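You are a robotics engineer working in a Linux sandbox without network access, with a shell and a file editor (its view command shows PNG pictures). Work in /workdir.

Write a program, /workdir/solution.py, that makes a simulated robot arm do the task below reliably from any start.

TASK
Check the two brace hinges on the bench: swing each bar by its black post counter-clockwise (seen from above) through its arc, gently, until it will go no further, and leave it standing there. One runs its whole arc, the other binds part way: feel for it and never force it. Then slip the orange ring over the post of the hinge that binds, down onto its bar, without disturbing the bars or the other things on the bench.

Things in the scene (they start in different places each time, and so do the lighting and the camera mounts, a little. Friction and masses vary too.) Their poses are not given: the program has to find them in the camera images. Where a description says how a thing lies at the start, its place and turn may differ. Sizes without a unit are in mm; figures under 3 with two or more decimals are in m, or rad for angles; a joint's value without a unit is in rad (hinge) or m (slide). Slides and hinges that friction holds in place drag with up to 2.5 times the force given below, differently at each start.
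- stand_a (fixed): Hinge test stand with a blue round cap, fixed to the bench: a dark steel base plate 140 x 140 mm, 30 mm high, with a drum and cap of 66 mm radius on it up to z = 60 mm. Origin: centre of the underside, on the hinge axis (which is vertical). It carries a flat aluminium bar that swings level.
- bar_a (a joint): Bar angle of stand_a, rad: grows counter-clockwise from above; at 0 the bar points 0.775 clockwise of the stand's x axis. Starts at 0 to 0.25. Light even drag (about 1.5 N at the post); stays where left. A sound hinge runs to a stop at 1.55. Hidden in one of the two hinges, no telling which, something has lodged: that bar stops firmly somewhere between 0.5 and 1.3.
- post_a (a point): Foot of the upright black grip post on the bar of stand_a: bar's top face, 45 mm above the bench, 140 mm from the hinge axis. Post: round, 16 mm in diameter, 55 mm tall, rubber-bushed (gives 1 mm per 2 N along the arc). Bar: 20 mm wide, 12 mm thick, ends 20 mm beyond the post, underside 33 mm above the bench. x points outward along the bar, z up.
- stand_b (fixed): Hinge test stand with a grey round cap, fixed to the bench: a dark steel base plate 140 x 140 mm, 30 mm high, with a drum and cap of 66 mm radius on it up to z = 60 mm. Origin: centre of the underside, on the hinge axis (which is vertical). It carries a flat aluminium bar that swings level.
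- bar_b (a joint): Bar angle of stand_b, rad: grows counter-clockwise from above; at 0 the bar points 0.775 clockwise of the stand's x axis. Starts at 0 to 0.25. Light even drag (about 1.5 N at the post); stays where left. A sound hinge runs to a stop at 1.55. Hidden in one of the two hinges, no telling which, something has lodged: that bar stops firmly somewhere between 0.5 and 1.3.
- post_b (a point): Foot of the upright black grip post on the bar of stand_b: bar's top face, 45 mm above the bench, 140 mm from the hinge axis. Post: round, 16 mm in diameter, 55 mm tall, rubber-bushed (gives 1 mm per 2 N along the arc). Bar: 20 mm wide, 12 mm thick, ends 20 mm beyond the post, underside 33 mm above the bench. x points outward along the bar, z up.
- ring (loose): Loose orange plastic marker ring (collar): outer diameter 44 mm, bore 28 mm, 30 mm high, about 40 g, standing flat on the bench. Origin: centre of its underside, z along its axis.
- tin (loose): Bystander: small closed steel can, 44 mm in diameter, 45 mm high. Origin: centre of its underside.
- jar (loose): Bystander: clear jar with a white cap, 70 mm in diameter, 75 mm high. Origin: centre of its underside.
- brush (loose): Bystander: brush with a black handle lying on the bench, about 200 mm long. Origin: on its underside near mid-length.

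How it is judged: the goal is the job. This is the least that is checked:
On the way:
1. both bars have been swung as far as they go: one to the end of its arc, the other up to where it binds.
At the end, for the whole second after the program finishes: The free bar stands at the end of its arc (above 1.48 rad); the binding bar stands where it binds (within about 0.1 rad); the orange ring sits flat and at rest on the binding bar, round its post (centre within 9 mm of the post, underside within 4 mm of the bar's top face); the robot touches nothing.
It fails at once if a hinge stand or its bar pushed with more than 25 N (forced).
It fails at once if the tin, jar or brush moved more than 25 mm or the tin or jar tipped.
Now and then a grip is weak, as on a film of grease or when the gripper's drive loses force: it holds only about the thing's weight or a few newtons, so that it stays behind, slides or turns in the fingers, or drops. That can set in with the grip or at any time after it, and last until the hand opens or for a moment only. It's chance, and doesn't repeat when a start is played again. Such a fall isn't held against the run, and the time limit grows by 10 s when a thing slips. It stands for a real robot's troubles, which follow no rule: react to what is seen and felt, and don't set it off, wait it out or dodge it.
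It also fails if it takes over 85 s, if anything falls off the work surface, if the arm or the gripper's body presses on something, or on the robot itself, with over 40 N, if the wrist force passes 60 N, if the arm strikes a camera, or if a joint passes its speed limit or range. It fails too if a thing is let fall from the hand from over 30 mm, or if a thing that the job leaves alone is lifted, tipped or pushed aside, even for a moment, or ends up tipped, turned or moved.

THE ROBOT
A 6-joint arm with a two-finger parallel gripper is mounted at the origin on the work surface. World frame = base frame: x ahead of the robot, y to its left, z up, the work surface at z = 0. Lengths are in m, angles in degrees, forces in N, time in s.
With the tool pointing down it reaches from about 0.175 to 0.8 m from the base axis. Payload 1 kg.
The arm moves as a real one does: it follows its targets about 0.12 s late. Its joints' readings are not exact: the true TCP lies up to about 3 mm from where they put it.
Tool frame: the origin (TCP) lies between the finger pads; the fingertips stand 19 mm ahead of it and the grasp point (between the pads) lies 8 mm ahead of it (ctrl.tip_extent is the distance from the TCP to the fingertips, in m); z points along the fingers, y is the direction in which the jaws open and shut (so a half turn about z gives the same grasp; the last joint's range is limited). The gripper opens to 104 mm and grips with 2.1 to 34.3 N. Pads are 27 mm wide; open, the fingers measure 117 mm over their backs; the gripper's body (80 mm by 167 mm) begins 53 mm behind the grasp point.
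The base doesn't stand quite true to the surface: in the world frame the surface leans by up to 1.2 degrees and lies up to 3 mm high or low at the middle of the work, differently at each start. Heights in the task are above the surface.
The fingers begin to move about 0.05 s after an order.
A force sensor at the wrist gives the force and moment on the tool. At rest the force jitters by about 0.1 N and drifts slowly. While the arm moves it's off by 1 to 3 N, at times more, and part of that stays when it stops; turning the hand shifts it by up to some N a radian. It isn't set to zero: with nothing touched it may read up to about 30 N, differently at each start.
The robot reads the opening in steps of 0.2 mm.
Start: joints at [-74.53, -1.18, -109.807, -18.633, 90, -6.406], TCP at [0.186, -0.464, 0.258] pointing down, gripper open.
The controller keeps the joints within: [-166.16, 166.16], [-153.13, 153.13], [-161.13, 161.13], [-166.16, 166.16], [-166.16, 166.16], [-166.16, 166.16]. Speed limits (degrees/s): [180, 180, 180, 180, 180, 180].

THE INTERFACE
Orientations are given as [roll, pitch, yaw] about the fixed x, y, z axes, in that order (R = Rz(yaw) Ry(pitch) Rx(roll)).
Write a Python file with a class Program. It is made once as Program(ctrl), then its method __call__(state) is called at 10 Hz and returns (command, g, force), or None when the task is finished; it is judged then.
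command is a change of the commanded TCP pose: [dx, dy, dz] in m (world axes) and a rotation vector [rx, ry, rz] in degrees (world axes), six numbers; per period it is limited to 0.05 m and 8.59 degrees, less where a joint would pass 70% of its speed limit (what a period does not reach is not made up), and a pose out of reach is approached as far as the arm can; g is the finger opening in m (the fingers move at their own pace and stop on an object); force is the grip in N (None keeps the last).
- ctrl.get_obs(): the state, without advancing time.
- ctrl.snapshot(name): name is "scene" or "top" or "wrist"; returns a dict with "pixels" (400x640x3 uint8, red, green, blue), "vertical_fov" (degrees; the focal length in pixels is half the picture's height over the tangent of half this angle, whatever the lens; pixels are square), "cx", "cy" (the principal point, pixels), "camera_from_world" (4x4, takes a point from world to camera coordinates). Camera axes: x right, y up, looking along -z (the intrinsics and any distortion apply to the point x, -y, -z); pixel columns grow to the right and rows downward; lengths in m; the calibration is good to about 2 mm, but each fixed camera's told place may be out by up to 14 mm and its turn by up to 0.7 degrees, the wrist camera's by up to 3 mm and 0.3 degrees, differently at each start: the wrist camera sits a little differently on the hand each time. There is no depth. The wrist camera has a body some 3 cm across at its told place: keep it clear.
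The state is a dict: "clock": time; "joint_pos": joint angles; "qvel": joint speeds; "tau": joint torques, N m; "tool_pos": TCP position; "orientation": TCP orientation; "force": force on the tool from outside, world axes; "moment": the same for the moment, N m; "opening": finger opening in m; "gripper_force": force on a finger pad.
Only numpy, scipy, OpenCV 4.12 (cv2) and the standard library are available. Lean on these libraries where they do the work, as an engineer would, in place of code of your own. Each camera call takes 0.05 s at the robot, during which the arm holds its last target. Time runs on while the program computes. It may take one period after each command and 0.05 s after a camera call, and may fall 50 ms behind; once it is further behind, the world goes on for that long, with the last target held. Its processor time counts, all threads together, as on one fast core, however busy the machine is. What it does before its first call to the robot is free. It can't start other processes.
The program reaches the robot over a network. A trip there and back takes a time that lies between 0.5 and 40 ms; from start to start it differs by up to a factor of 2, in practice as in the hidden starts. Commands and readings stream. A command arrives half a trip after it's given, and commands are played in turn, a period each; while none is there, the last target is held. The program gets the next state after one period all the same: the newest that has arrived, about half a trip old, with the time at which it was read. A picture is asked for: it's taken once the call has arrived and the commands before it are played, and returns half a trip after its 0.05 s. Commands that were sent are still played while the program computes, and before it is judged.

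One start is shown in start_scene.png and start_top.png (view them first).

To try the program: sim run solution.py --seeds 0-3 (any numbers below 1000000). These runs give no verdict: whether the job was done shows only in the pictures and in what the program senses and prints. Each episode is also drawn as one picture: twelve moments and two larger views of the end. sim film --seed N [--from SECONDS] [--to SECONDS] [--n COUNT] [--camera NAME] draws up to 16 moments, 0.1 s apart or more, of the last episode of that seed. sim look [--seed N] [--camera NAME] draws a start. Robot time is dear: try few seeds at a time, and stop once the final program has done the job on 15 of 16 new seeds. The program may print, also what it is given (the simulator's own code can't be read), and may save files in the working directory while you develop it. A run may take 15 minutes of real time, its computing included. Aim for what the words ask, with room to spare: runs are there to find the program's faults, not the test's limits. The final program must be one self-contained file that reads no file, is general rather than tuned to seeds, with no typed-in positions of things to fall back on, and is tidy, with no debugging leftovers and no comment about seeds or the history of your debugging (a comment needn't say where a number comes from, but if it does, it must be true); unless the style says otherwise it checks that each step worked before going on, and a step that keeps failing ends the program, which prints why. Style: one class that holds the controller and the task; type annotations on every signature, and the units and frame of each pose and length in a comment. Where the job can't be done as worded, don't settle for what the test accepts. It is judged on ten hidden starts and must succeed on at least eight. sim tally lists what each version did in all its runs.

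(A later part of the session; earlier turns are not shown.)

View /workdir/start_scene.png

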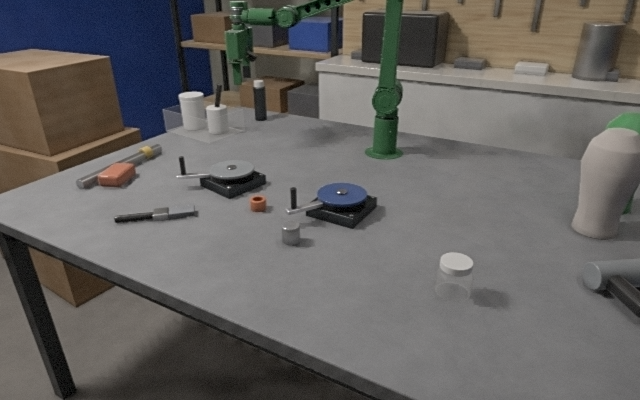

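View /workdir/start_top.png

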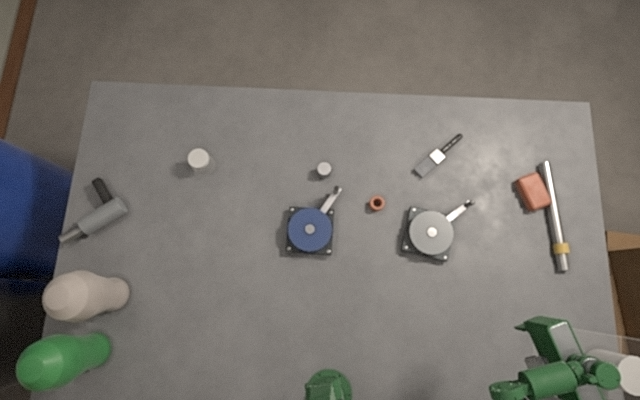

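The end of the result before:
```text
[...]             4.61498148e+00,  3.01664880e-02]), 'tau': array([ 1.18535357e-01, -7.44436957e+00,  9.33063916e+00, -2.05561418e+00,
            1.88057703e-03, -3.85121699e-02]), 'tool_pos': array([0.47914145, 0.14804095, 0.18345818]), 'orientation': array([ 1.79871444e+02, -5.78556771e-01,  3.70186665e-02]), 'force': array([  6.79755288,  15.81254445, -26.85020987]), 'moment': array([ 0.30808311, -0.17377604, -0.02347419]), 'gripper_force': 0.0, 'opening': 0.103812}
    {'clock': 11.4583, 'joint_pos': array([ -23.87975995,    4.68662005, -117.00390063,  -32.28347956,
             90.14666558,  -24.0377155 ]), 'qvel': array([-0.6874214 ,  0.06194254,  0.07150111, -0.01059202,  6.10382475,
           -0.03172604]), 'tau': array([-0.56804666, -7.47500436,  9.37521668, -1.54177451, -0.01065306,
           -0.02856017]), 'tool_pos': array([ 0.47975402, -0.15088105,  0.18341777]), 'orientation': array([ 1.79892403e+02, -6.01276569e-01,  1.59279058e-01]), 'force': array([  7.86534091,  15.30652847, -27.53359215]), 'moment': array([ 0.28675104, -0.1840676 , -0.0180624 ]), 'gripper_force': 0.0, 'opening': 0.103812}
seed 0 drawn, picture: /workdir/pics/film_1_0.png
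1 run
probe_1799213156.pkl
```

```bash
cd /workdir; python3 -c "
import cv2,numpy as np,pickle,glob
log,sh=pickle.load(open(glob.glob('data/probe*')[0],'rb'))
im=[s['pixels'][:,:,::-1] for s in sh]
im=[im[1]]+im[3:]
cv2.imwrite('m.png',np.vstack([np.hstack(im[i:i+2]) for i in (0,2,4)]))
np.set_printoptions(precision=4,suppress=True,linewidth=200)
for s in log[:70]: print(round(s['clock'],3),s['tool_pos'],s['orientation'].round(2),s['force'].round(2))
"
```

View /workdir/m.png

View /workdir/pics/film_1_0.png

```text
0.0 [ 0.187  -0.4616  0.2541] [-179.84    0.57  -68.  ] [  8.39  16.16 -27.06]
0.292 [ 0.187  -0.4616  0.2541] [-179.84    0.57  -68.  ] [  8.42  15.62 -27.31]
0.392 [ 0.1873 -0.4615  0.2549] [-179.88    0.44  -67.79] [  7.64  15.84 -26.48]
0.492 [ 0.1874 -0.4602  0.2566] [179.81   0.25 -67.27] [  7.14  15.93 -26.84]
0.592 [ 0.1927 -0.455   0.2578] [-179.99    0.08  -65.91] [  6.92  16.44 -28.01]
0.692 [ 0.1987 -0.448   0.2589] [179.9    0.01 -63.98] [  6.93  16.6  -27.05]
0.792 [ 0.2064 -0.439   0.2599] [179.95  -0.03 -61.62] [  7.37  16.67 -27.86]
0.892 [ 0.2152 -0.4285  0.2611] [179.97  -0.07 -58.87] [  7.47  15.21 -28.51]
0.992 [ 0.225  -0.4167  0.2623] [179.99  -0.11 -55.8 ] [  7.93  16.65 -27.7 ]
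1.092 [ 0.2355 -0.4038  0.2636] [-180.     -0.14  -52.44] [  7.67  16.17 -26.94]
1.192 [ 0.2468 -0.39    0.265 ] [-180.     -0.18  -48.84] [  8.36  15.96 -27.19]
1.292 [ 0.2587 -0.3754  0.2664] [180.    -0.22 -45.04] [  6.35  15.31 -27.1 ]
1.392 [ 0.2712 -0.3602  0.2679] [-180.     -0.26  -41.1 ] [  7.77  17.43 -27.57]
1.492 [ 0.2842 -0.3444  0.2695] [-179.95   -0.32  -37.03] [  8.44  17.06 -26.67]
1.592 [ 0.2977 -0.3281  0.271 ] [-179.86   -0.4   -32.87] [  7.01  17.45 -26.18]
1.692 [ 0.3106 -0.312   0.2726] [-179.91   -0.42  -28.68] [  7.56  15.38 -27.83]
1.792 [ 0.3232 -0.2965  0.2741] [-179.86   -0.49  -24.61] [  6.37  16.86 -27.87]
1.892 [ 0.335  -0.2815  0.2752] [-179.89   -0.49  -20.67] [  9.28  16.19 -26.5 ]
1.992 [ 0.346  -0.2667  0.2754] [-179.84   -0.39  -16.89] [  7.83  16.64 -26.93]
2.092 [ 0.3565 -0.2531  0.2766] [-179.85   -0.42  -13.41] [  7.64  16.26 -27.33]
2.192 [ 0.3664 -0.2407  0.2785] [-179.91   -0.53  -10.21] [  6.64  16.06 -27.17]
2.292 [ 0.3752 -0.2296  0.2797] [-179.94   -0.57   -7.33] [  8.25  16.66 -26.51]
2.392 [ 0.3829 -0.2202  0.2808] [-179.96   -0.59   -4.93] [  6.99  15.27 -27.71]
2.492 [ 0.3893 -0.2132  0.2819] [179.97  -0.6   -3.01] [  6.49  15.78 -27.79]
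2.592 [ 0.3941 -0.2078  0.2826] [179.92  -0.6   -1.54] [  6.78  15.84 -27.02]
2.692 [ 0.3973 -0.2043  0.2831] [179.89  -0.59  -0.58] [  7.02  15.85 -27.26]
2.792 [ 0.3988 -0.2028  0.2833] [179.87  -0.58  -0.13] [  7.52  16.18 -27.36]
2.892 [ 0.3992 -0.2025  0.2833] [179.86  -0.58  -0.03] [  7.29  15.34 -26.98]
2.992 [ 0.3992 -0.2025  0.2834] [179.85  -0.58  -0.02] [  7.29  15.67 -27.11]
3.092 [ 0.3992 -0.2025  0.2834] [179.85  -0.58  -0.02] [  7.52  15.96 -27.04]
3.192 [ 0.3992 -0.2025  0.2834] [179.85  -0.58  -0.02] [  7.59  15.57 -27.23]
3.358 [ 0.3993 -0.2023  0.2834] [179.84  -0.57  -0.01] [  7.21  15.27 -27.18]
3.458 [ 0.3996 -0.201   0.2838] [179.83  -0.6   -0.12] [  7.26  15.93 -26.55]
3.558 [ 0.3991 -0.196   0.2841] [179.71  -0.56  -0.29] [  8.07  14.13 -27.59]
3.658 [ 0.3993 -0.185   0.2838] [179.78  -0.57  -0.21] [  6.69  15.07 -27.78]
3.758 [ 0.3992 -0.1712  0.2837] [179.72  -0.53  -0.12] [  8.04  15.26 -26.12]
3.858 [ 0.3995 -0.1547  0.2837] [179.77  -0.57  -0.07] [  7.79  15.65 -27.21]
3.958 [ 0.3997 -0.1364  0.2838] [179.84  -0.61  -0.07] [  6.99  16.56 -27.44]
4.058 [ 0.3998 -0.1168  0.2838] [179.92  -0.65  -0.11] [  7.6   15.1  -25.46]
4.158 [ 0.4    -0.0965  0.2838] [179.93  -0.65  -0.14] [  7.65  12.91 -27.71]
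4.258 [ 0.4002 -0.0756  0.2838] [179.99  -0.67   0.02] [  8.01  15.59 -25.96]
4.358 [ 0.3999 -0.0575  0.2838] [179.84  -0.62  -0.01] [  7.04  15.58 -28.01]
4.458 [ 0.3999 -0.04    0.2838] [179.95  -0.65  -0.  ] [  8.39  16.6  -27.8 ]
4.558 [ 0.3997 -0.0253  0.2838] [179.96  -0.65   0.  ] [  8.08  17.3  -28.04]
4.658 [ 0.3996 -0.0136  0.2838] [179.95  -0.64   0.04] [  7.81  15.3  -27.29]
4.758 [ 0.3994 -0.0061  0.2837] [179.91  -0.62   0.05] [  7.24  15.4  -27.15]
4.858 [ 0.3994 -0.0028  0.2836] [179.88  -0.6    0.02] [  7.48  15.49 -27.3 ]
4.958 [ 0.3993 -0.0022  0.2835] [179.86  -0.59  -0.02] [  7.28  15.94 -27.24]
5.058 [ 0.3993 -0.0023  0.2835] [179.85  -0.58  -0.04] [  7.25  15.8  -27.44]
5.158 [ 0.3993 -0.0023  0.2835] [179.85  -0.58  -0.04] [  6.97  15.69 -27.36]
5.258 [ 0.3993 -0.0023  0.2835] [179.85  -0.58  -0.04] [  7.21  15.69 -27.15]
5.425 [ 0.3993 -0.0022  0.2834] [179.84  -0.58  -0.03] [  7.09  15.58 -27.29]
5.525 [ 0.3993 -0.0013  0.2834] [179.84  -0.58  -0.24] [  7.28  15.22 -26.73]
5.625 [0.3992 0.0044 0.2834] [179.74  -0.57  -0.19] [  6.95  15.84 -27.1 ]
5.725 [0.399  0.015  0.2834] [179.71  -0.57  -0.11] [  8.45  14.43 -25.69]
5.825 [0.3984 0.0288 0.2825] [179.75  -0.45  -0.05] [  7.82  14.49 -26.67]
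5.925 [0.3983 0.045  0.2821] [179.77  -0.4   -0.02] [  8.37  15.65 -25.19]
6.025 [0.3983 0.0629 0.2821] [179.77  -0.41  -0.03] [  7.34  16.26 -25.75]
6.125 [0.3983 0.0822 0.2821] [179.78  -0.41  -0.08] [  7.04  16.15 -26.8 ]
6.225 [0.3982 0.1026 0.2822] [179.86  -0.41  -0.04] [  6.01  13.96 -26.54]
6.325 [0.3977 0.1237 0.2822] [179.96  -0.39   0.14] [  5.67  15.53 -25.22]
6.425 [0.3977 0.1419 0.2822] [179.84  -0.4    0.16] [  5.99  15.61 -28.17]
6.525 [0.3975 0.1592 0.2822] [179.92  -0.38   0.13] [  6.34  14.38 -27.33]
6.625 [0.3974 0.1739 0.2822] [179.92  -0.38   0.14] [  6.73  15.89 -26.75]
6.725 [0.3977 0.1855 0.2825] [179.89  -0.43   0.13] [  8.03  15.74 -26.47]
6.825 [0.3982 0.1931 0.2829] [179.88  -0.49   0.09] [  8.12  15.78 -26.95]
6.925 [0.3986 0.1967 0.2831] [179.86  -0.52   0.04] [  6.86  16.33 -26.48]
7.025 [0.399  0.1975 0.2832] [179.85  -0.54  -0.  ] [  7.29  15.61 -27.26]
7.125 [0.3991 0.1975 0.2833] [179.84  -0.56  -0.03] [  7.    15.67 -26.95]
7.225 [0.3992 0.1976 0.2834] [179.85  -0.56  -0.03] [  7.16  15.93 -27.02]
```

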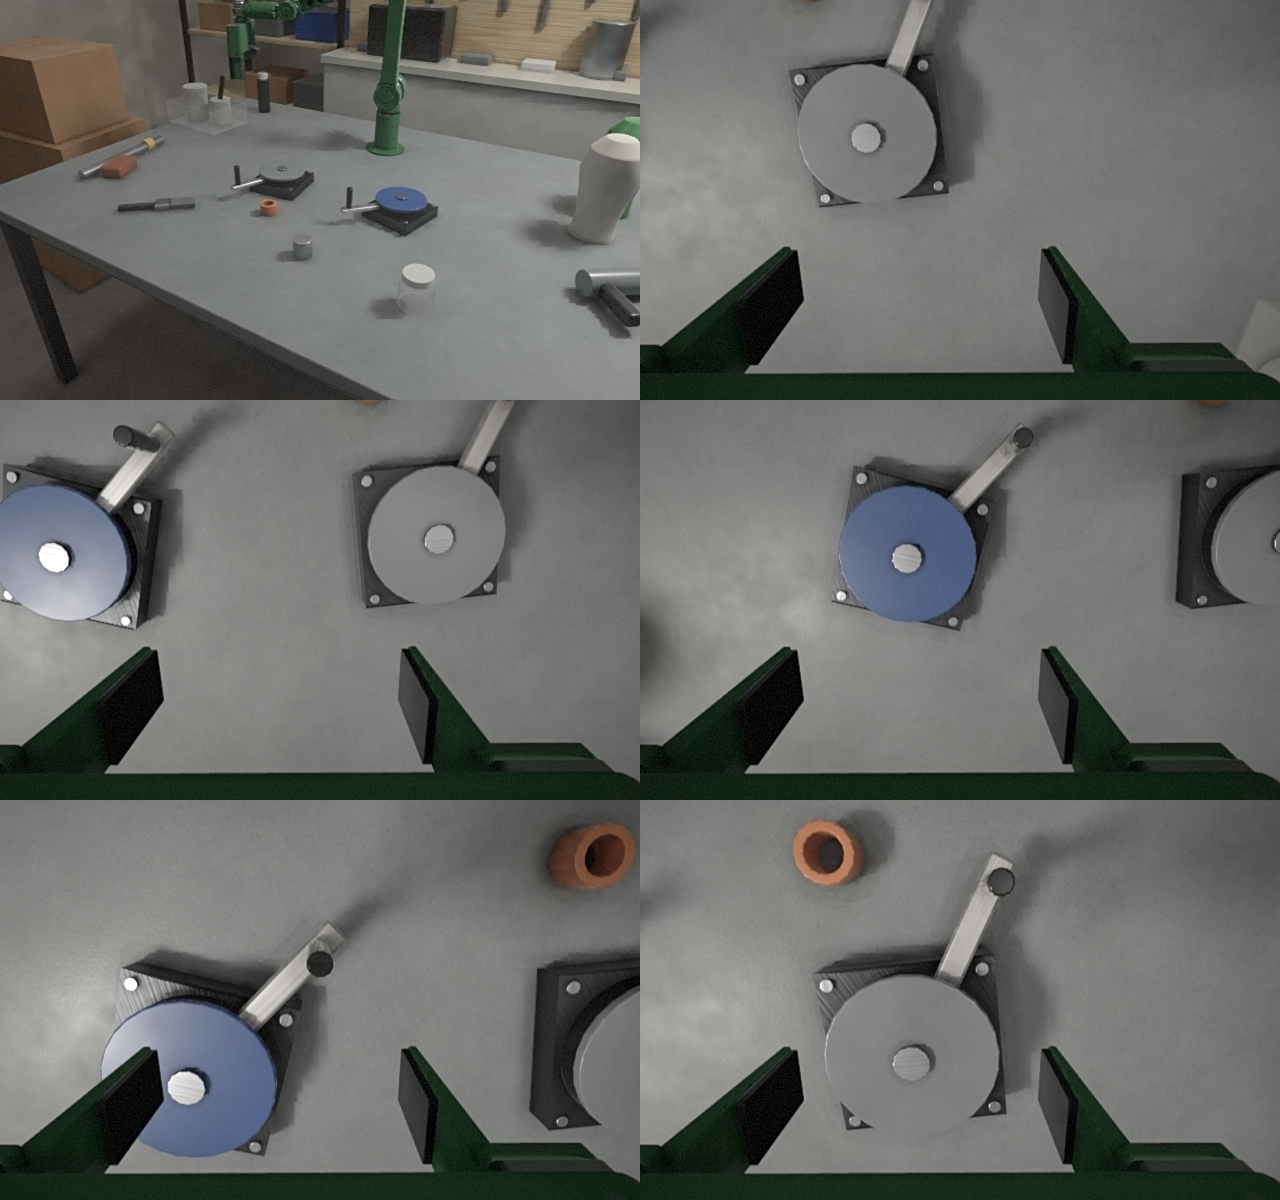

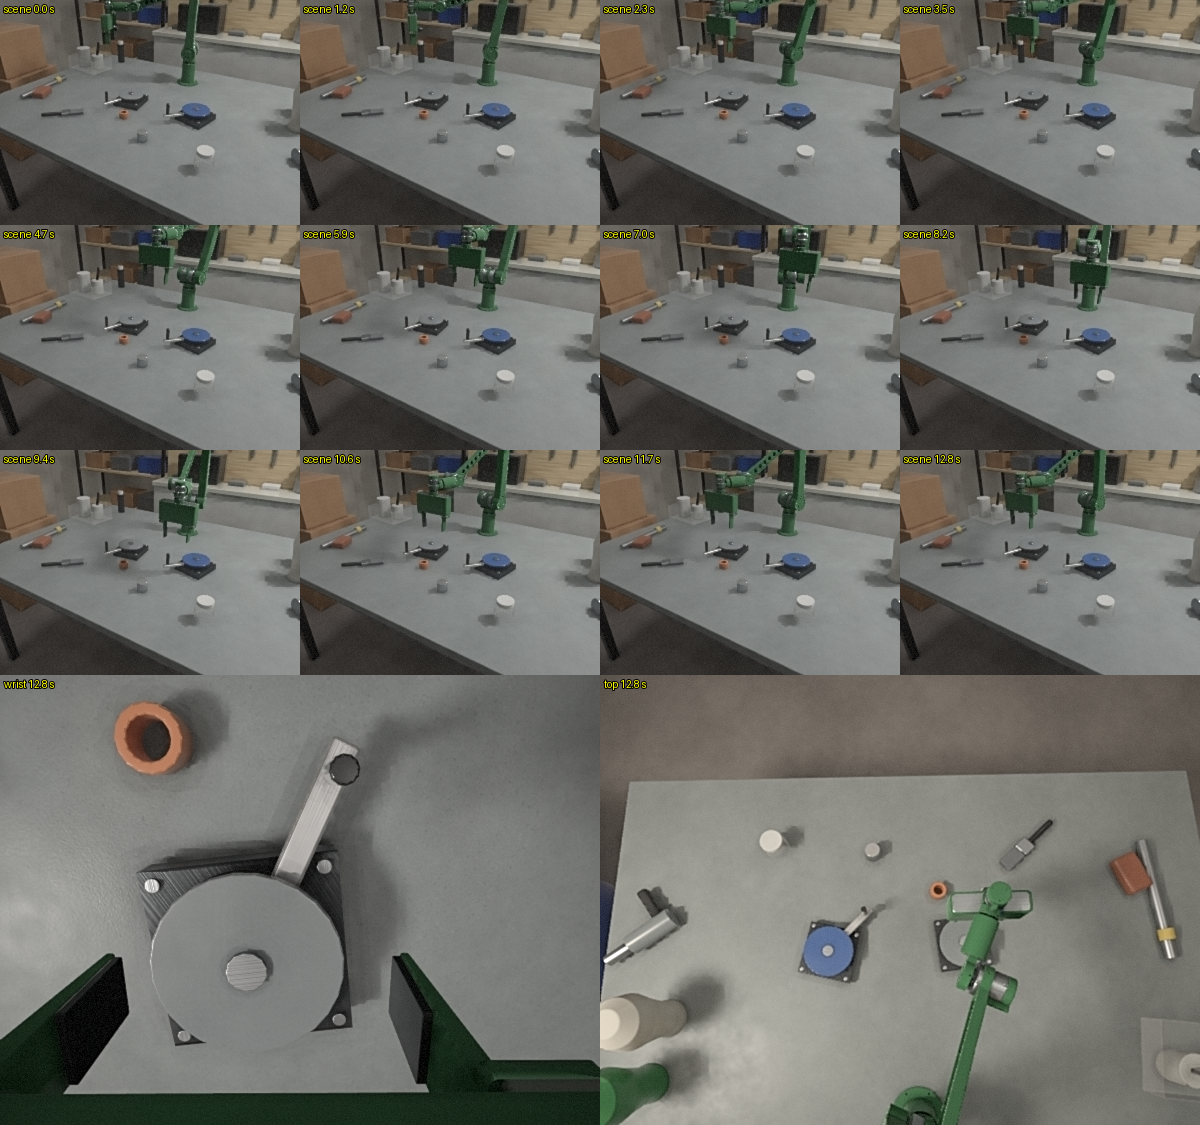

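```bash
cd /workdir; cat > solution.py <<'E'
"""Check two brace hinges by feel and mark the one that binds with the orange ring.

Lengths are in m, angles in rad, forces in N and poses in the world (base) frame,
unless a comment says otherwise. A heading is measured from the world x axis,
counter-clockwise seen from above.
"""
from functools import partial
from typing import Any, Callable, Generator, Optional

import cv2
import numpy as np
from scipy.optimize import least_squares
from scipy.spatial.transform import Rotation

Array = np.ndarray
Command = tuple[Array, float, float]  # pose change (m, degrees; world), opening (m), grip (N)
Steps = Generator[Command, None, Any]
View = dict[str, Array]
Outline = Callable[[Array], Array]  # parameters -> short edge pieces (n, 2, 3), m, world


class Program:
    # Things: sizes in m, heights above the bench.
    PLATE_HALF, PLATE_TOP = 0.070, 0.030
    CAP_RADIUS, CAP_TOP = 0.066, 0.060
    BAR_HALF, BAR_TOP, BAR_END = 0.010, 0.045, 0.160
    POST_RADIUS, POST_TOP, POST_ARM = 0.008, 0.100, 0.140
    RING_RADIUS, RING_BORE, RING_HEIGHT = 0.022, 0.014, 0.030
    # Bar angles, rad: zero (from the stand's x axis), latest start, latest bind, end stop.
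    BAR_ZERO, BAR_START, BAR_BIND, BAR_STOP = -0.775, 0.25, 1.3, 1.55

    # Robot: lengths in m, tool frame.
    PERIOD = 0.1  # s
    REACH = (0.175, 0.8)  # m from the base axis
    OPEN = 0.104
    PAD_HALF, FINGER_THICK = 0.0135, 0.0065
    BODY_HALF = (0.040, 0.0835)  # along tool x and y

    # ------------------------------------------------------------------ pictures

    def look(self, camera: str) -> View:
        """Take a picture; 'matrix' maps world points (m) to pixels, 'eye' is in m, world."""
        shot = self.ctrl.snapshot(camera)
        pixels, extrinsic = np.asarray(shot["pixels"]), np.asarray(shot["camera_from_world"])
        focal = pixels.shape[0] / 2 / np.tan(np.radians(shot["vertical_fov"]) / 2)
        intrinsic = np.array([[focal, 0, shot["cx"]], [0, focal, shot["cy"]], [0, 0, 1]])
        return {"image": cv2.GaussianBlur(pixels.astype(np.float32), (0, 0), 0.8),
                "matrix": intrinsic @ np.diag([1, -1, -1]) @ extrinsic[:3],
                "eye": np.linalg.inv(extrinsic)[:3, 3]}

    @staticmethod
    def project(view: View, points: Array) -> Array:
        """Pixels (..., 2) of world points (..., 3), m."""
        rays = points @ view["matrix"][:, :3].T + view["matrix"][:, 3]
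        return rays[..., :2] / rays[..., 2:]

    @staticmethod
    def sample(image: Array, pixels: Array) -> Array:
        """The image's values at a table of pixels (rows, columns, 2)."""
        return cv2.remap(image, pixels.astype(np.float32), None, cv2.INTER_LINEAR,
                         borderMode=cv2.BORDER_REPLICATE)

    @staticmethod
    def level_grid(centre: Array, half: float, step: float) -> Array:
        """Level square of points (n, n, 3) round a centre; all in m, world."""
        ticks = np.arange(-round(half / step), round(half / step) + 1) * step
        return centre + np.stack(np.meshgrid(ticks, ticks, [0.0], indexing="ij"), -1)[:, :, 0]

    @staticmethod
    def unit(heading: Any) -> Array:
        """Level unit vectors (..., 3), world axes, for headings in rad."""
        return np.stack([np.cos(heading), np.sin(heading), np.zeros_like(heading)], -1)

    @staticmethod
    def pieces(line: Array) -> Array:
        """Cut a polyline (n, 3) into edge pieces (n - 1, 2, 3)."""
        return np.stack([line[:-1], line[1:]], 1)

    def circle(self, foot: Array, radius: float, height: float) -> Array:
        """Level circle at a height (m) over a foot point (m, world)."""
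        return self.pieces(foot + [0, 0, height] + radius * self.unit(np.linspace(0, 2 * np.pi, 49)))

    def cap_outline(self, origin: Array) -> Array:
        """Rim of the cap of a stand at an origin (m, world)."""
        return self.circle(origin, self.CAP_RADIUS, self.CAP_TOP)

    def plate_outline(self, origin: Array, yaw: Array) -> Array:
        """Upper edges of the plate of a stand at an origin (m, world), turned by yaw (rad)."""
        corners = np.sqrt(2) * self.PLATE_HALF * self.unit(yaw[0] + np.pi / 4 + np.pi / 2 * np.arange(5))
        line = np.linspace(corners[:-1], corners[1:], 16, endpoint=False, axis=1).reshape(-1, 3)
        return self.pieces(origin + [0, 0, self.PLATE_TOP] + line)

    def post_outline(self, eye: Array, bench: float, place: Array) -> Array:
        """Silhouette from an eye point of a post at (x, y) on a bench at a height; m, world."""
        foot = np.array([*place, bench])
        rim = self.circle(foot, self.POST_RADIUS, self.POST_TOP)
        middle = rim.mean(1)[:, :2]
        facing = np.sum((middle - place) * (eye[:2] - middle), 1) > 0
        rim[facing, :, 2] = bench + self.BAR_TOP
        return rim

    def bar_outline(self, eye: Array, origin: Array, heading: Array) -> Array:
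        """Long edges and post of the bar of a stand at an origin (m, world); heading in rad."""
        along, across = self.unit(heading[0]), self.unit(heading[0] + np.pi / 2)
        axis = origin + [0, 0, self.BAR_TOP] + np.linspace(self.CAP_RADIUS, self.BAR_END, 33)[:, None] * along
        post = self.post_outline(eye, origin[2], (origin + self.POST_ARM * along)[:2])
        return np.concatenate([self.pieces(axis + side * self.BAR_HALF * across) for side in (-1, 1)] + [post])

    def ring_outline(self, origin: Array) -> Array:
        """Both rims of the upper face of a ring standing at an origin (m, world)."""
        return np.concatenate([self.circle(origin, radius, self.RING_HEIGHT)
                               for radius in (self.RING_RADIUS, self.RING_BORE)])

    def edges_across(self, view: View, outline: Array, offsets: Array) -> tuple[Array, Array, Array]:
        """Pixel, normal and colour slope at offsets (pixels) along the normal, for each edge piece."""
        ends = self.project(view, outline)
        middle, normal = ends.mean(1), (ends[:, 1] - ends[:, 0])[:, ::-1] * [1, -1]
        normal /= np.linalg.norm(normal, axis=1, keepdims=True)
        spots = middle[:, None] + offsets[:, None] * normal[:, None]
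        ahead, behind = (self.sample(view["image"], spots + side * normal[:, None]) for side in (0.7, -0.7))
        return middle, normal, np.abs(ahead - behind).max(2)

    def search(self, view: View, outline: Outline, candidates: Array) -> Array:
        """The candidate parameters whose outline lies best on the picture's edges."""
        shapes = np.array([outline(candidate) for candidate in candidates])
        slopes = [self.edges_across(view, part.reshape(-1, 2, 3), np.zeros(1))[2]
                  for part in np.array_split(shapes, shapes.size // 100000 + 1)]
        return candidates[np.sqrt(np.concatenate(slopes)).reshape(len(shapes), -1).mean(1).argmax()]

    def refine(self, view: View, outline: Outline, guess: Array) -> tuple[Array, float]:
        """Fit an outline to the edges near it; also gives the share of it that lies on an edge."""
        def misses(params: Array, spots: Array, normals: Array, weights: Array) -> Array:
            return weights * np.sum((self.project(view, outline(params)).mean(1) - spots) * normals, 1)

        for window in (6.0, 4.0, 2.5):  # pixels
            offsets = np.arange(-window, window + 0.1, 0.25)
            middle, normal, slope = self.edges_across(view, outline(guess), offsets)
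            best = slope.argmax(1)
            seen = (slope.max(1) > 4) & (best > 0) & (best < len(offsets) - 1)
            found = (middle + offsets[best, None] * normal, normal, seen.astype(float))
            fit = least_squares(misses, guess, args=found, loss="cauchy", f_scale=0.7, x_scale=1e-3, max_nfev=12)
            guess = fit.x
        return guess, float(np.mean(seen & (np.abs(fit.fun) < 1.2)))

    @staticmethod
    def orange(image: Array) -> Array:
        """Mask of the orange pixels."""
        hsv = cv2.cvtColor(image.astype(np.uint8), cv2.COLOR_RGB2HSV)
        return cv2.inRange(hsv, (2, 105, 45), (17, 255, 255))

    # ------------------------------------------------------------------ finding things

    def reach_map(self, view: View, height: float) -> tuple[Array, Array, Array]:
        """The picture laid on a level plane (m, world): its points, colours and what is in reach."""
        points = self.level_grid(np.array([0, 0, height]), self.REACH[1], 0.003)
        points = points[points[:, 0, 0] > 0]
        distance = np.linalg.norm(points[..., :2], axis=2)
        return (points, self.sample(view["image"], self.project(view, points)),
                (distance > self.REACH[0]) & (distance < self.REACH[1]))

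    def spot_stands(self, view: View) -> list[dict[str, Any]]:
        """Rough origin (m, world) and bar heading (rad) of both stands, from the top camera."""
        points, colours, in_reach = self.reach_map(view, self.CAP_TOP - 0.015)
        patch = self.level_grid(np.zeros(3), 0.105, 0.003)
        off_cap = np.linalg.norm(patch, axis=2) > self.CAP_RADIUS
        brightness = np.pad(np.log(colours.max(2) + 10), len(patch) // 2, mode="edge")
        yaws = np.linspace(0, np.pi / 2, 12, endpoint=False)
        scores = []
        for yaw in yaws:
            on_plate = np.abs(patch @ self.unit(yaw + np.array([0, np.pi / 2])).T).max(2) < self.PLATE_HALF
            template = 1 - (on_plate & off_cap).astype(np.float32)
            scores.append(cv2.matchTemplate(brightness, template, cv2.TM_CCOEFF_NORMED) * in_reach)
        scores = np.array(scores)
        stands = []
        for _ in range(2):
            turn, row, column = np.unravel_index(scores.argmax(), scores.shape)
            if scores[turn, row, column] < 0.35:
                raise RuntimeError("the top camera does not show two hinge stands")
            origin = points[row, column] * [1, 1, 0]
            starts = np.arange(-0.1, self.BAR_START + 0.1, 0.015)
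            headings = yaws[turn] + self.BAR_ZERO + np.add.outer(np.pi / 2 * np.arange(-2, 2), starts)
            heading = self.search(view, partial(self.bar_outline, view["eye"], origin), headings.reshape(-1, 1))
            stands.append({"origin": origin, "heading": heading[0], "score": scores[turn,row,column]})
            scores[:, np.linalg.norm(points - points[row, column], axis=2) < 2 * self.PLATE_HALF] = 0
        return stands

    def spot_ring(self, view: View) -> Optional[Array]:
        """Rough origin (m, world) of the ring: the orange patch in reach that is nearest its size."""
        points, colours, in_reach = self.reach_map(view, self.RING_HEIGHT)
        count, labels = cv2.connectedComponents(self.orange(colours))
        best, least = None, 0.02
        for label in range(1, count):
            patch = points[labels == label][:, :2].astype(np.float32)
            centre, radius = cv2.minEnclosingCircle(patch)
            if len(patch) > 30 and in_reach[labels == label].all() and abs(radius - self.RING_RADIUS) < least:
                best, least = np.array([*centre, 0.0]), abs(radius - self.RING_RADIUS)
        return best
E
cat > off.py <<'E'
import pickle,glob,cv2,numpy as np,time
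from functools import partial
from solution import Program
np.set_printoptions(precision=4,suppress=True,linewidth=200)
class C:
    def snapshot(s,n): return s.shot
p=Program.__new__(Program); p.ctrl=C()
def V(shot): p.ctrl.shot=shot; return p.look('x')
def draw(im,v,o,c=(0,255,0),k=1):
    for u in p.project(v,o).mean(1): cv2.circle(im,tuple(np.round((u+.5)*k-.5).astype(int).tolist()),0 if k==1 else 1,c,-1)
E
cat > t1.py <<'E'
from off import *
log,sh=pickle.load(open(glob.glob('data/probe*')[0],'rb'))
v=V(sh[0]); t=time.time(); st=p.spot_stands(v); print(st,p.spot_ring(v),time.time()-t); ring=p.spot_ring(v)
ims=[]
for s in sh[3:]:
    v=V(s); im=s['pixels'][:,:,::-1].copy(); print('eye',v['eye'])
    for k,a in enumerate(st):
        u=p.project(v,a['origin']+[0,0,.06])
        if not(40<u[0]<600): continue
        t=time.time()
        o=p.search(v,p.cap_outline,p.level_grid(a['origin'],.036,.002).reshape(-1,3)); o,q=p.refine(v,p.cap_outline,o)
        h=p.search(v,partial(p.bar_outline,v['eye'],o),a['heading']+np.arange(-.3,.3,.005)[:,None])
        y=p.search(v,partial(p.plate_outline,o),h+.775-np.arange(-.1,.35,.005)[:,None])
        po=partial(p.post_outline,v['eye'],o[2])
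        pp,q2=p.refine(v,po,(o+.14*p.unit(h[0]))[:2])
        print(k,o,round(q,2),h,y,h+.775-y,pp,q2,np.linalg.norm(pp-o[:2]),time.time()-t)
        draw(im,v,p.cap_outline(o));draw(im,v,p.bar_outline(v['eye'],o,h));draw(im,v,p.plate_outline(o,y));draw(im,v,po(pp),(0,0,255))
    if p.project(v,ring)[1]>0:
        o=p.search(v,p.ring_outline,p.level_grid(ring,.036,.002).reshape(-1,3)); o,q=p.refine(v,p.ring_outline,o);print('ring',o,q);draw(im,v,p.ring_outline(o))
    ims.append(im)
cv2.imwrite('m.png',np.vstack([np.hstack(ims[i:i+2]) for i in (1,3)]))
E
python3 t1.py; for s in $(seq 6 29); do sim look --seed $s --camera top; done | tail -1
```

View /workdir/m.png

```text
[{'origin': array([ 0.441, -0.135,  0.   ]), 'heading': np.float64(-0.4291003061004254), 'score': np.float32(0.64802086)}, {'origin': array([0.426, 0.225, 0.   ]), 'heading': np.float64(-0.7617993877991497), 'score': np.float32(0.5106564)}] [ 0.5859 -0.075   0.    ] 0.13949322700500488
eye [ 0.4739 -0.2193  0.4119]
0 [ 0.432  -0.1341 -0.0042] 0.92 [-0.4241] [0.0809] [0.27] [ 0.5597 -0.1923] 0.4375 0.1403433490535416 0.08337283134460449
eye [ 0.4739 -0.0191  0.412 ]
0 [ 0.4307 -0.134  -0.0064] 0.96 [-0.4191] [0.1559] [0.2] [ 0.5604 -0.189 ] 0.2916666666666667 0.14088591148071464 0.08012247085571289
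1 [ 0.4138  0.2322 -0.0065] 0.77 [-0.7518] [-0.2618] [0.285] [0.5165 0.1345] 0.7916666666666666 0.14177624221928137 0.07839751243591309
eye [0.4739 0.1807 0.4119]
1 [ 0.4131  0.2282 -0.0022] 0.94 [-0.7718] [-0.2618] [0.265] [0.5143 0.1286] 0.8125 0.1419311134940467 0.08206892013549805
eye [0.5538 0.1313 0.312 ]
1 [ 0.4116  0.2289 -0.0029] 0.81 [-0.7818] [-0.2618] [0.255] [0.5133 0.1295] 0.6041666666666666 0.14214383564358463 0.0795445442199707
ring [ 0.5792 -0.0769 -0.0039] 0.8854166666666666
eye [ 0.5544 -0.1676  0.312 ]
0 [ 0.4313 -0.1335 -0.0047] 0.65 [-0.4191] [0.1159] [0.24] [ 0.5597 -0.1917] 0.7916666666666666 0.14098628897146245 0.07933640480041504
ring [ 0.5812 -0.0706 -0.0054] 0.9270833333333334
picture: /workdir/pics/look_31.png
```

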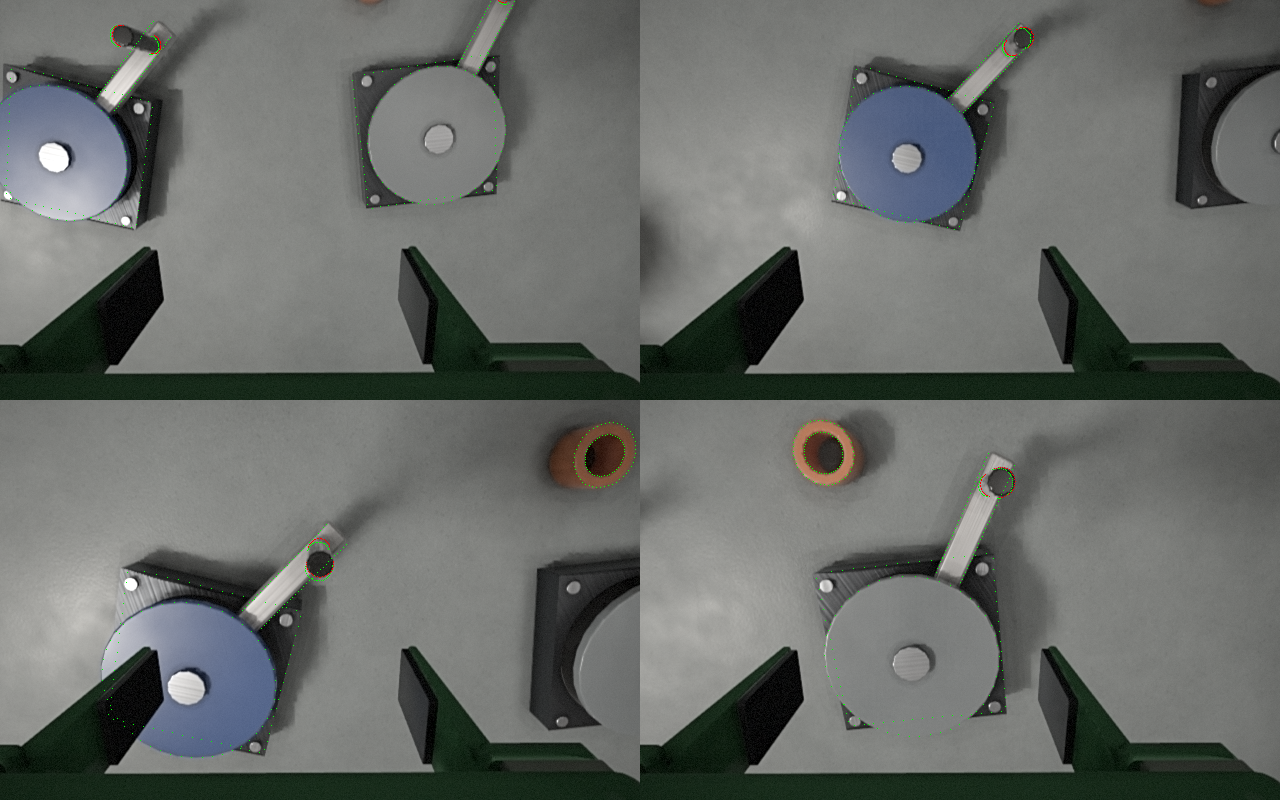

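```bash
cd /workdir; cat > t2.py <<'E'
from off import *
log,sh=pickle.load(open(glob.glob('data/probe*')[0],'rb'))
out=[]
for i,o in((3,[ 0.432 ,-0.1341,-0.0042]),(4,[0.4307,-0.134,-0.0064]),(7,[ 0.4313,-0.1335,-0.0047]),(5,[0.4131,0.2282,-0.0022])):
    v=V(sh[i]); g=p.level_grid(np.array(o)+[0,0,.03],.1,.0004)
    im=p.sample(v['image'],p.project(v,g))[:,:,::-1]; out.append((255*(im/255)**.7).astype(np.uint8))
cv2.imwrite('m.png',np.vstack([np.hstack(out[:2]),np.hstack(out[2:])]))
im=sh[4]['pixels'].astype(float)[:,:,0]
for x in range(120,430,30):
    c=im[365:382,x-5:x+5].mean(1); print(x,round(365+((c-c[-1])/(c[0]-c[-1])).sum(),2),end='; ')
im=[cv2.imread(f'pics/look_{i}.png')[100:320,160:520] for i in range(8,32)]
cv2.imwrite('m2.png',np.vstack([np.hstack(im[i:i+4]) for i in range(0,24,4)]))
E
python3 t2.py
```

View /workdir/m.png

View /workdir/m2.png

```text
120 374.21; 150 373.52; 180 373.19; 210 373.18; 240 372.95; 270 372.72; 300 372.53; 330 372.5; 360 372.7; 390 372.43; 420 372.11;
```

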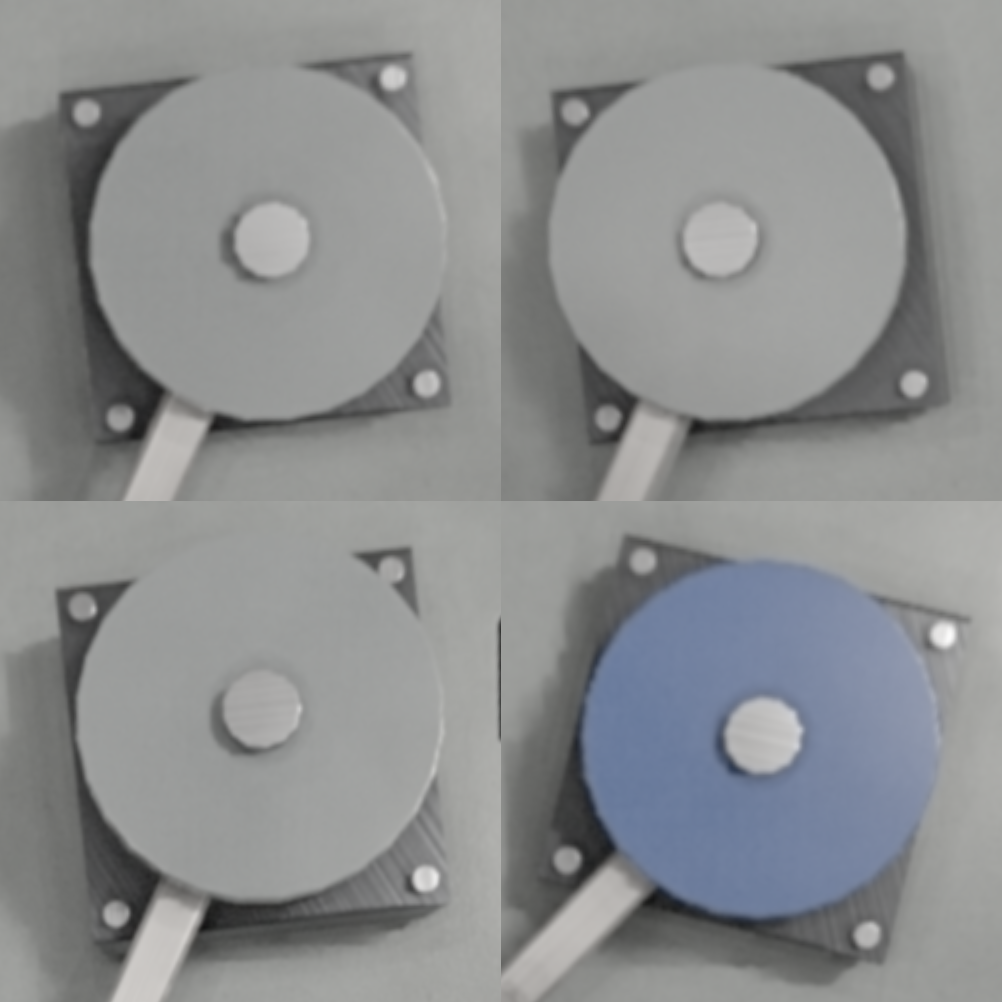

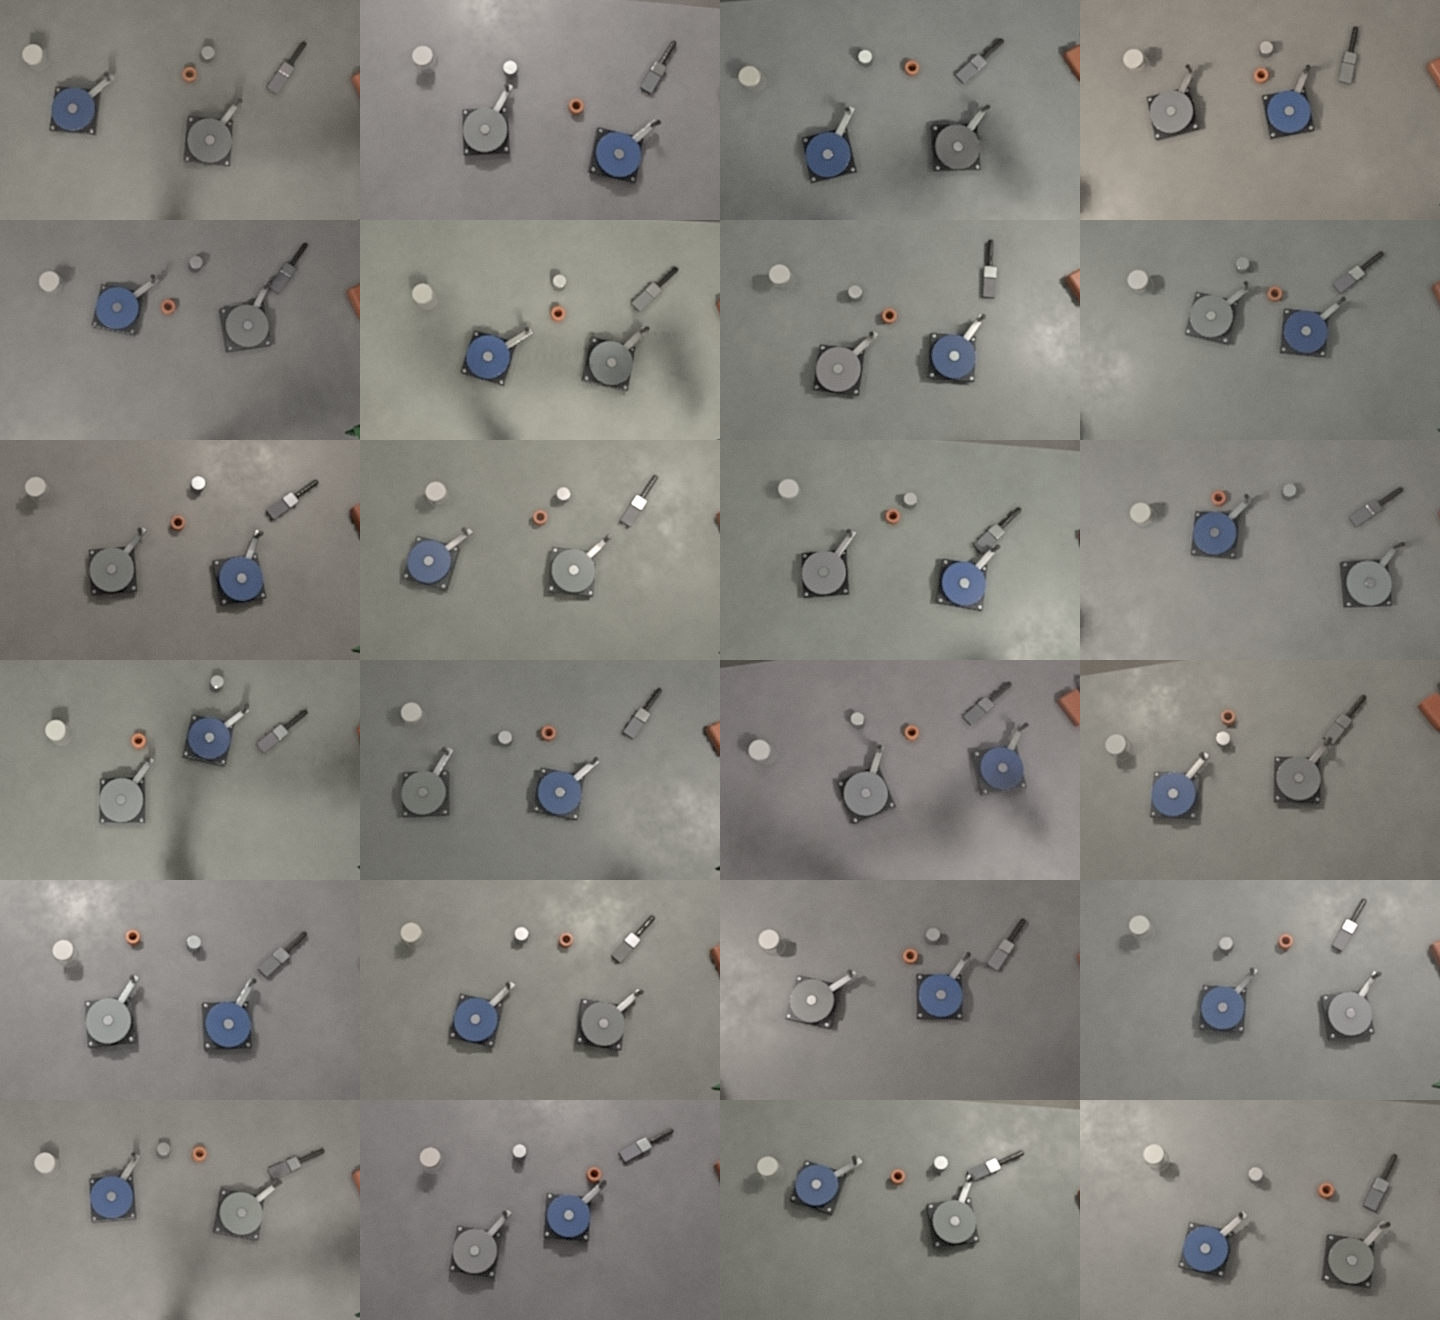

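```bash
cd /workdir; cat > t3.py <<'E'
from off import *
log,sh=pickle.load(open(glob.glob('data/probe*')[0],'rb'))
out=[]
for i in [*range(1,7),*range(8,32)]:
    s=dict(sh[0]); im=cv2.imread(f'pics/look_{i}.png'); s['pixels']=im[:,:,::-1].copy(); v=V(s)
    try: st=p.spot_stands(v)
    except Exception as e: print(i,e); st=[]
    r=p.spot_ring(v); print(i,[(round(float(a['score']),2),round(a['heading'],2)) for a in st],r)
    for a in st: draw(im,v,p.cap_outline(a['origin']));draw(im,v,p.bar_outline(v['eye'],a['origin'],[a['heading']]))
    if r is not None: draw(im,v,p.ring_outline(r))
    out.append(im[120:300,190:490])
cv2.imwrite('m.png',np.vstack([np.hstack(out[i:i+5]) for i in range(0,30,5)]))
from scipy.spatial.transform import Rotation as R
s=sh[4]; v=V(s); r=R.from_euler('xyz',s['st']['orientation'],degrees=True); e=r.inv().apply(v['eye']-s['st']['tool_pos'])
for u in [(157,250),(163,300),(115,362),(100,305),(145,248),(25,345),(402,250),(399,298),(432,363),(436,300),(413,247),(490,343),(300,372)]:
    d=r.inv().apply(np.linalg.solve(v['matrix'][:,:3],[*u,1])); print(u,[(e+d*(x-e[0])/d[0])*1000 for x in(.0135,-.0135,.04)])
E
python3 t3.py
```

View /workdir/m.png

```text
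1 [(0.65, np.float64(-0.43)), (0.51, np.float64(-0.76))] [ 0.5865 -0.075   0.    ]
2 [(0.62, np.float64(-0.44)), (0.53, np.float64(-0.75))] [0.6568 0.0285 0.    ]
3 [(0.68, np.float64(-0.75)), (0.53, np.float64(-0.77))] [ 0.5835 -0.0105  0.    ]
4 [(0.62, np.float64(-0.68)), (0.57, np.float64(-0.78))] [0.6555 0.0375 0.    ]
5 [(0.67, np.float64(-0.98)), (0.61, np.float64(-0.83))] [0.6477 0.084  0.    ]
6 [(0.66, np.float64(-0.76)), (0.55, np.float64(-0.71))] [0.6568 0.0375 0.    ]
8 [(0.64, np.float64(-0.71)), (0.59, np.float64(-0.84))] [ 0.6424 -0.0549  0.    ]
9 [(0.61, np.float64(-0.91)), (0.56, np.float64(-0.52))] [ 0.534 -0.132  0.   ]
10 [(0.66, np.float64(-0.49)), (0.55, np.float64(-0.7))] [ 0.6619 -0.0631  0.    ]
11 [(0.7, np.float64(-0.43)), (0.55, np.float64(-0.4))] [ 0.6383 -0.0293  0.    ]
12 [(0.65, np.float64(-0.52)), (0.62, np.float64(-0.93))] [0.6051 0.0107 0.    ]
13 [(0.67, np.float64(-1.06)), (0.61, np.float64(-0.84))] [ 0.5784 -0.0781  0.    ]
14 [(0.62, np.float64(-0.81)), (0.42, np.float64(-0.68))] [0.573 0.012 0.   ]
15 [(0.62, np.float64(-0.92)), (0.54, np.float64(-0.88))] [ 0.6453 -0.0727  0.    ]
16 [(0.6, np.float64(-0.66)), (0.5, np.float64(-0.44))] [ 0.6129 -0.0142  0.    ]
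17 [(0.51, np.float64(-0.89)), (0.41, np.float64(-0.99))] [ 0.636 -0.027  0.   ]
18 [(0.71, np.float64(-0.64)), (0.44, np.float64(-0.79))] [ 0.6355 -0.003   0.    ]
19 [(0.65, np.float64(-0.74)), (0.61, np.float64(-0.78))] [0.702  0.1035 0.    ]
20 [(0.63, np.float64(-0.62)), (0.52, np.float64(-0.92))] [0.6266 0.1029 0.    ]
21 [(0.62, np.float64(-0.53)), (0.47, np.float64(-0.9))] [ 0.6456 -0.0493  0.    ]
22 [(0.65, np.float64(-0.36)), (0.46, np.float64(-0.56))] [ 0.6467 -0.0616  0.    ]
23 [(0.58, np.float64(-0.69)), (0.43, np.float64(-0.63))] [0.7076 0.0735 0.    ]
24 [(0.56, np.float64(-0.55)), (0.42, np.float64(-0.53))] [0.708 0.123 0.   ]
25 [(0.6, np.float64(-0.79)), (0.48, np.float64(-0.88))] [ 0.6908 -0.1113  0.    ]
26 [(0.65, np.float64(-0.64)), (0.37, np.float64(-0.99))] [ 0.6343 -0.0585  0.    ]
27 [(0.56, np.float64(-0.71)), (0.41, np.float64(-0.7))] [ 0.6855 -0.1095  0.    ]
28 [(0.69, np.float64(-0.55)), (0.54, np.float64(-0.94))] [ 0.7093 -0.0876  0.    ]
29 [(0.53, np.float64(-0.72)), (0.46, np.float64(-0.85))] [ 0.6328 -0.1941  0.    ]
30 [(0.49, np.float64(-1.05)), (0.4, np.float64(-0.44))] [ 0.633  -0.0165  0.    ]
31 [(0.6, np.float64(-0.79)), (0.49, np.float64(-0.84))] [ 0.582  -0.2282  0.    ]
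(157, 250) [array([ 13.5   , -47.0167,   8.714 ]), array([-13.5   , -74.7658,  67.7213]), array([ 40.    , -19.7815, -49.2006])]
(163, 300) [array([ 13.5   , -30.095 , -27.7199]), array([-13.5   , -50.5238,  15.5264]), array([ 40.    , -10.0445, -70.1652])]
(115, 362) [array([ 13.5   , -30.8041, -54.4835]), array([-13.5   , -51.5397, -22.8151]), array([ 40.    , -10.4525, -85.5655])]
(100, 305) [array([ 13.5   , -47.8442, -30.4534]), array([-13.5   , -75.9512,  11.6103]), array([ 40.    , -20.2576, -71.7381])]
(145, 248) [array([ 13.5   , -52.675 ,  10.6384]), array([-13.5   , -82.8718,  70.4782]), array([ 40.    , -23.0374, -48.0933])]
(25, 345) [array([ 13.5   , -56.6933, -48.4369]), array([-13.5   , -88.6284, -14.1528]), array([ 40.    , -25.3496, -82.0862])]
(402, 250) [array([13.5   , 51.0796,  8.8053]), array([-13.5   ,  65.7664,  67.8521]), array([ 40.    ,  36.6647, -49.1481])]
(399, 298) [array([ 13.5   ,  42.4186, -26.5514]), array([-13.5   ,  53.3588,  17.2004]), array([ 40.    ,  31.681 , -69.4929])]
(432, 363) [array([ 13.5   ,  44.2616, -54.7926]), array([-13.5   ,  55.9991, -23.2579]), array([ 40.    ,  32.7415, -85.7433])]
(436, 300) [array([ 13.5   ,  53.5214, -27.6714]), array([-13.5   ,  69.2647,  15.5958]), array([ 40.    ,  38.0698, -70.1373])]
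(413, 247) [array([13.5   , 56.2089, 11.7257]), array([-13.5   ,  73.1148,  72.0359]), array([ 40.    ,  39.6162, -47.4676])]
(490, 343) [array([ 13.5  ,  61.171, -47.626]), array([-13.5   ,  80.2233, -12.9911]), array([ 40.    ,  42.4714, -81.6195])]
(300, 372) [array([ 13.5   ,  13.1928, -57.6954]), array([-13.5   ,  11.49  , -27.4164]), array([ 40.    ,  14.864 , -87.4136])]
```

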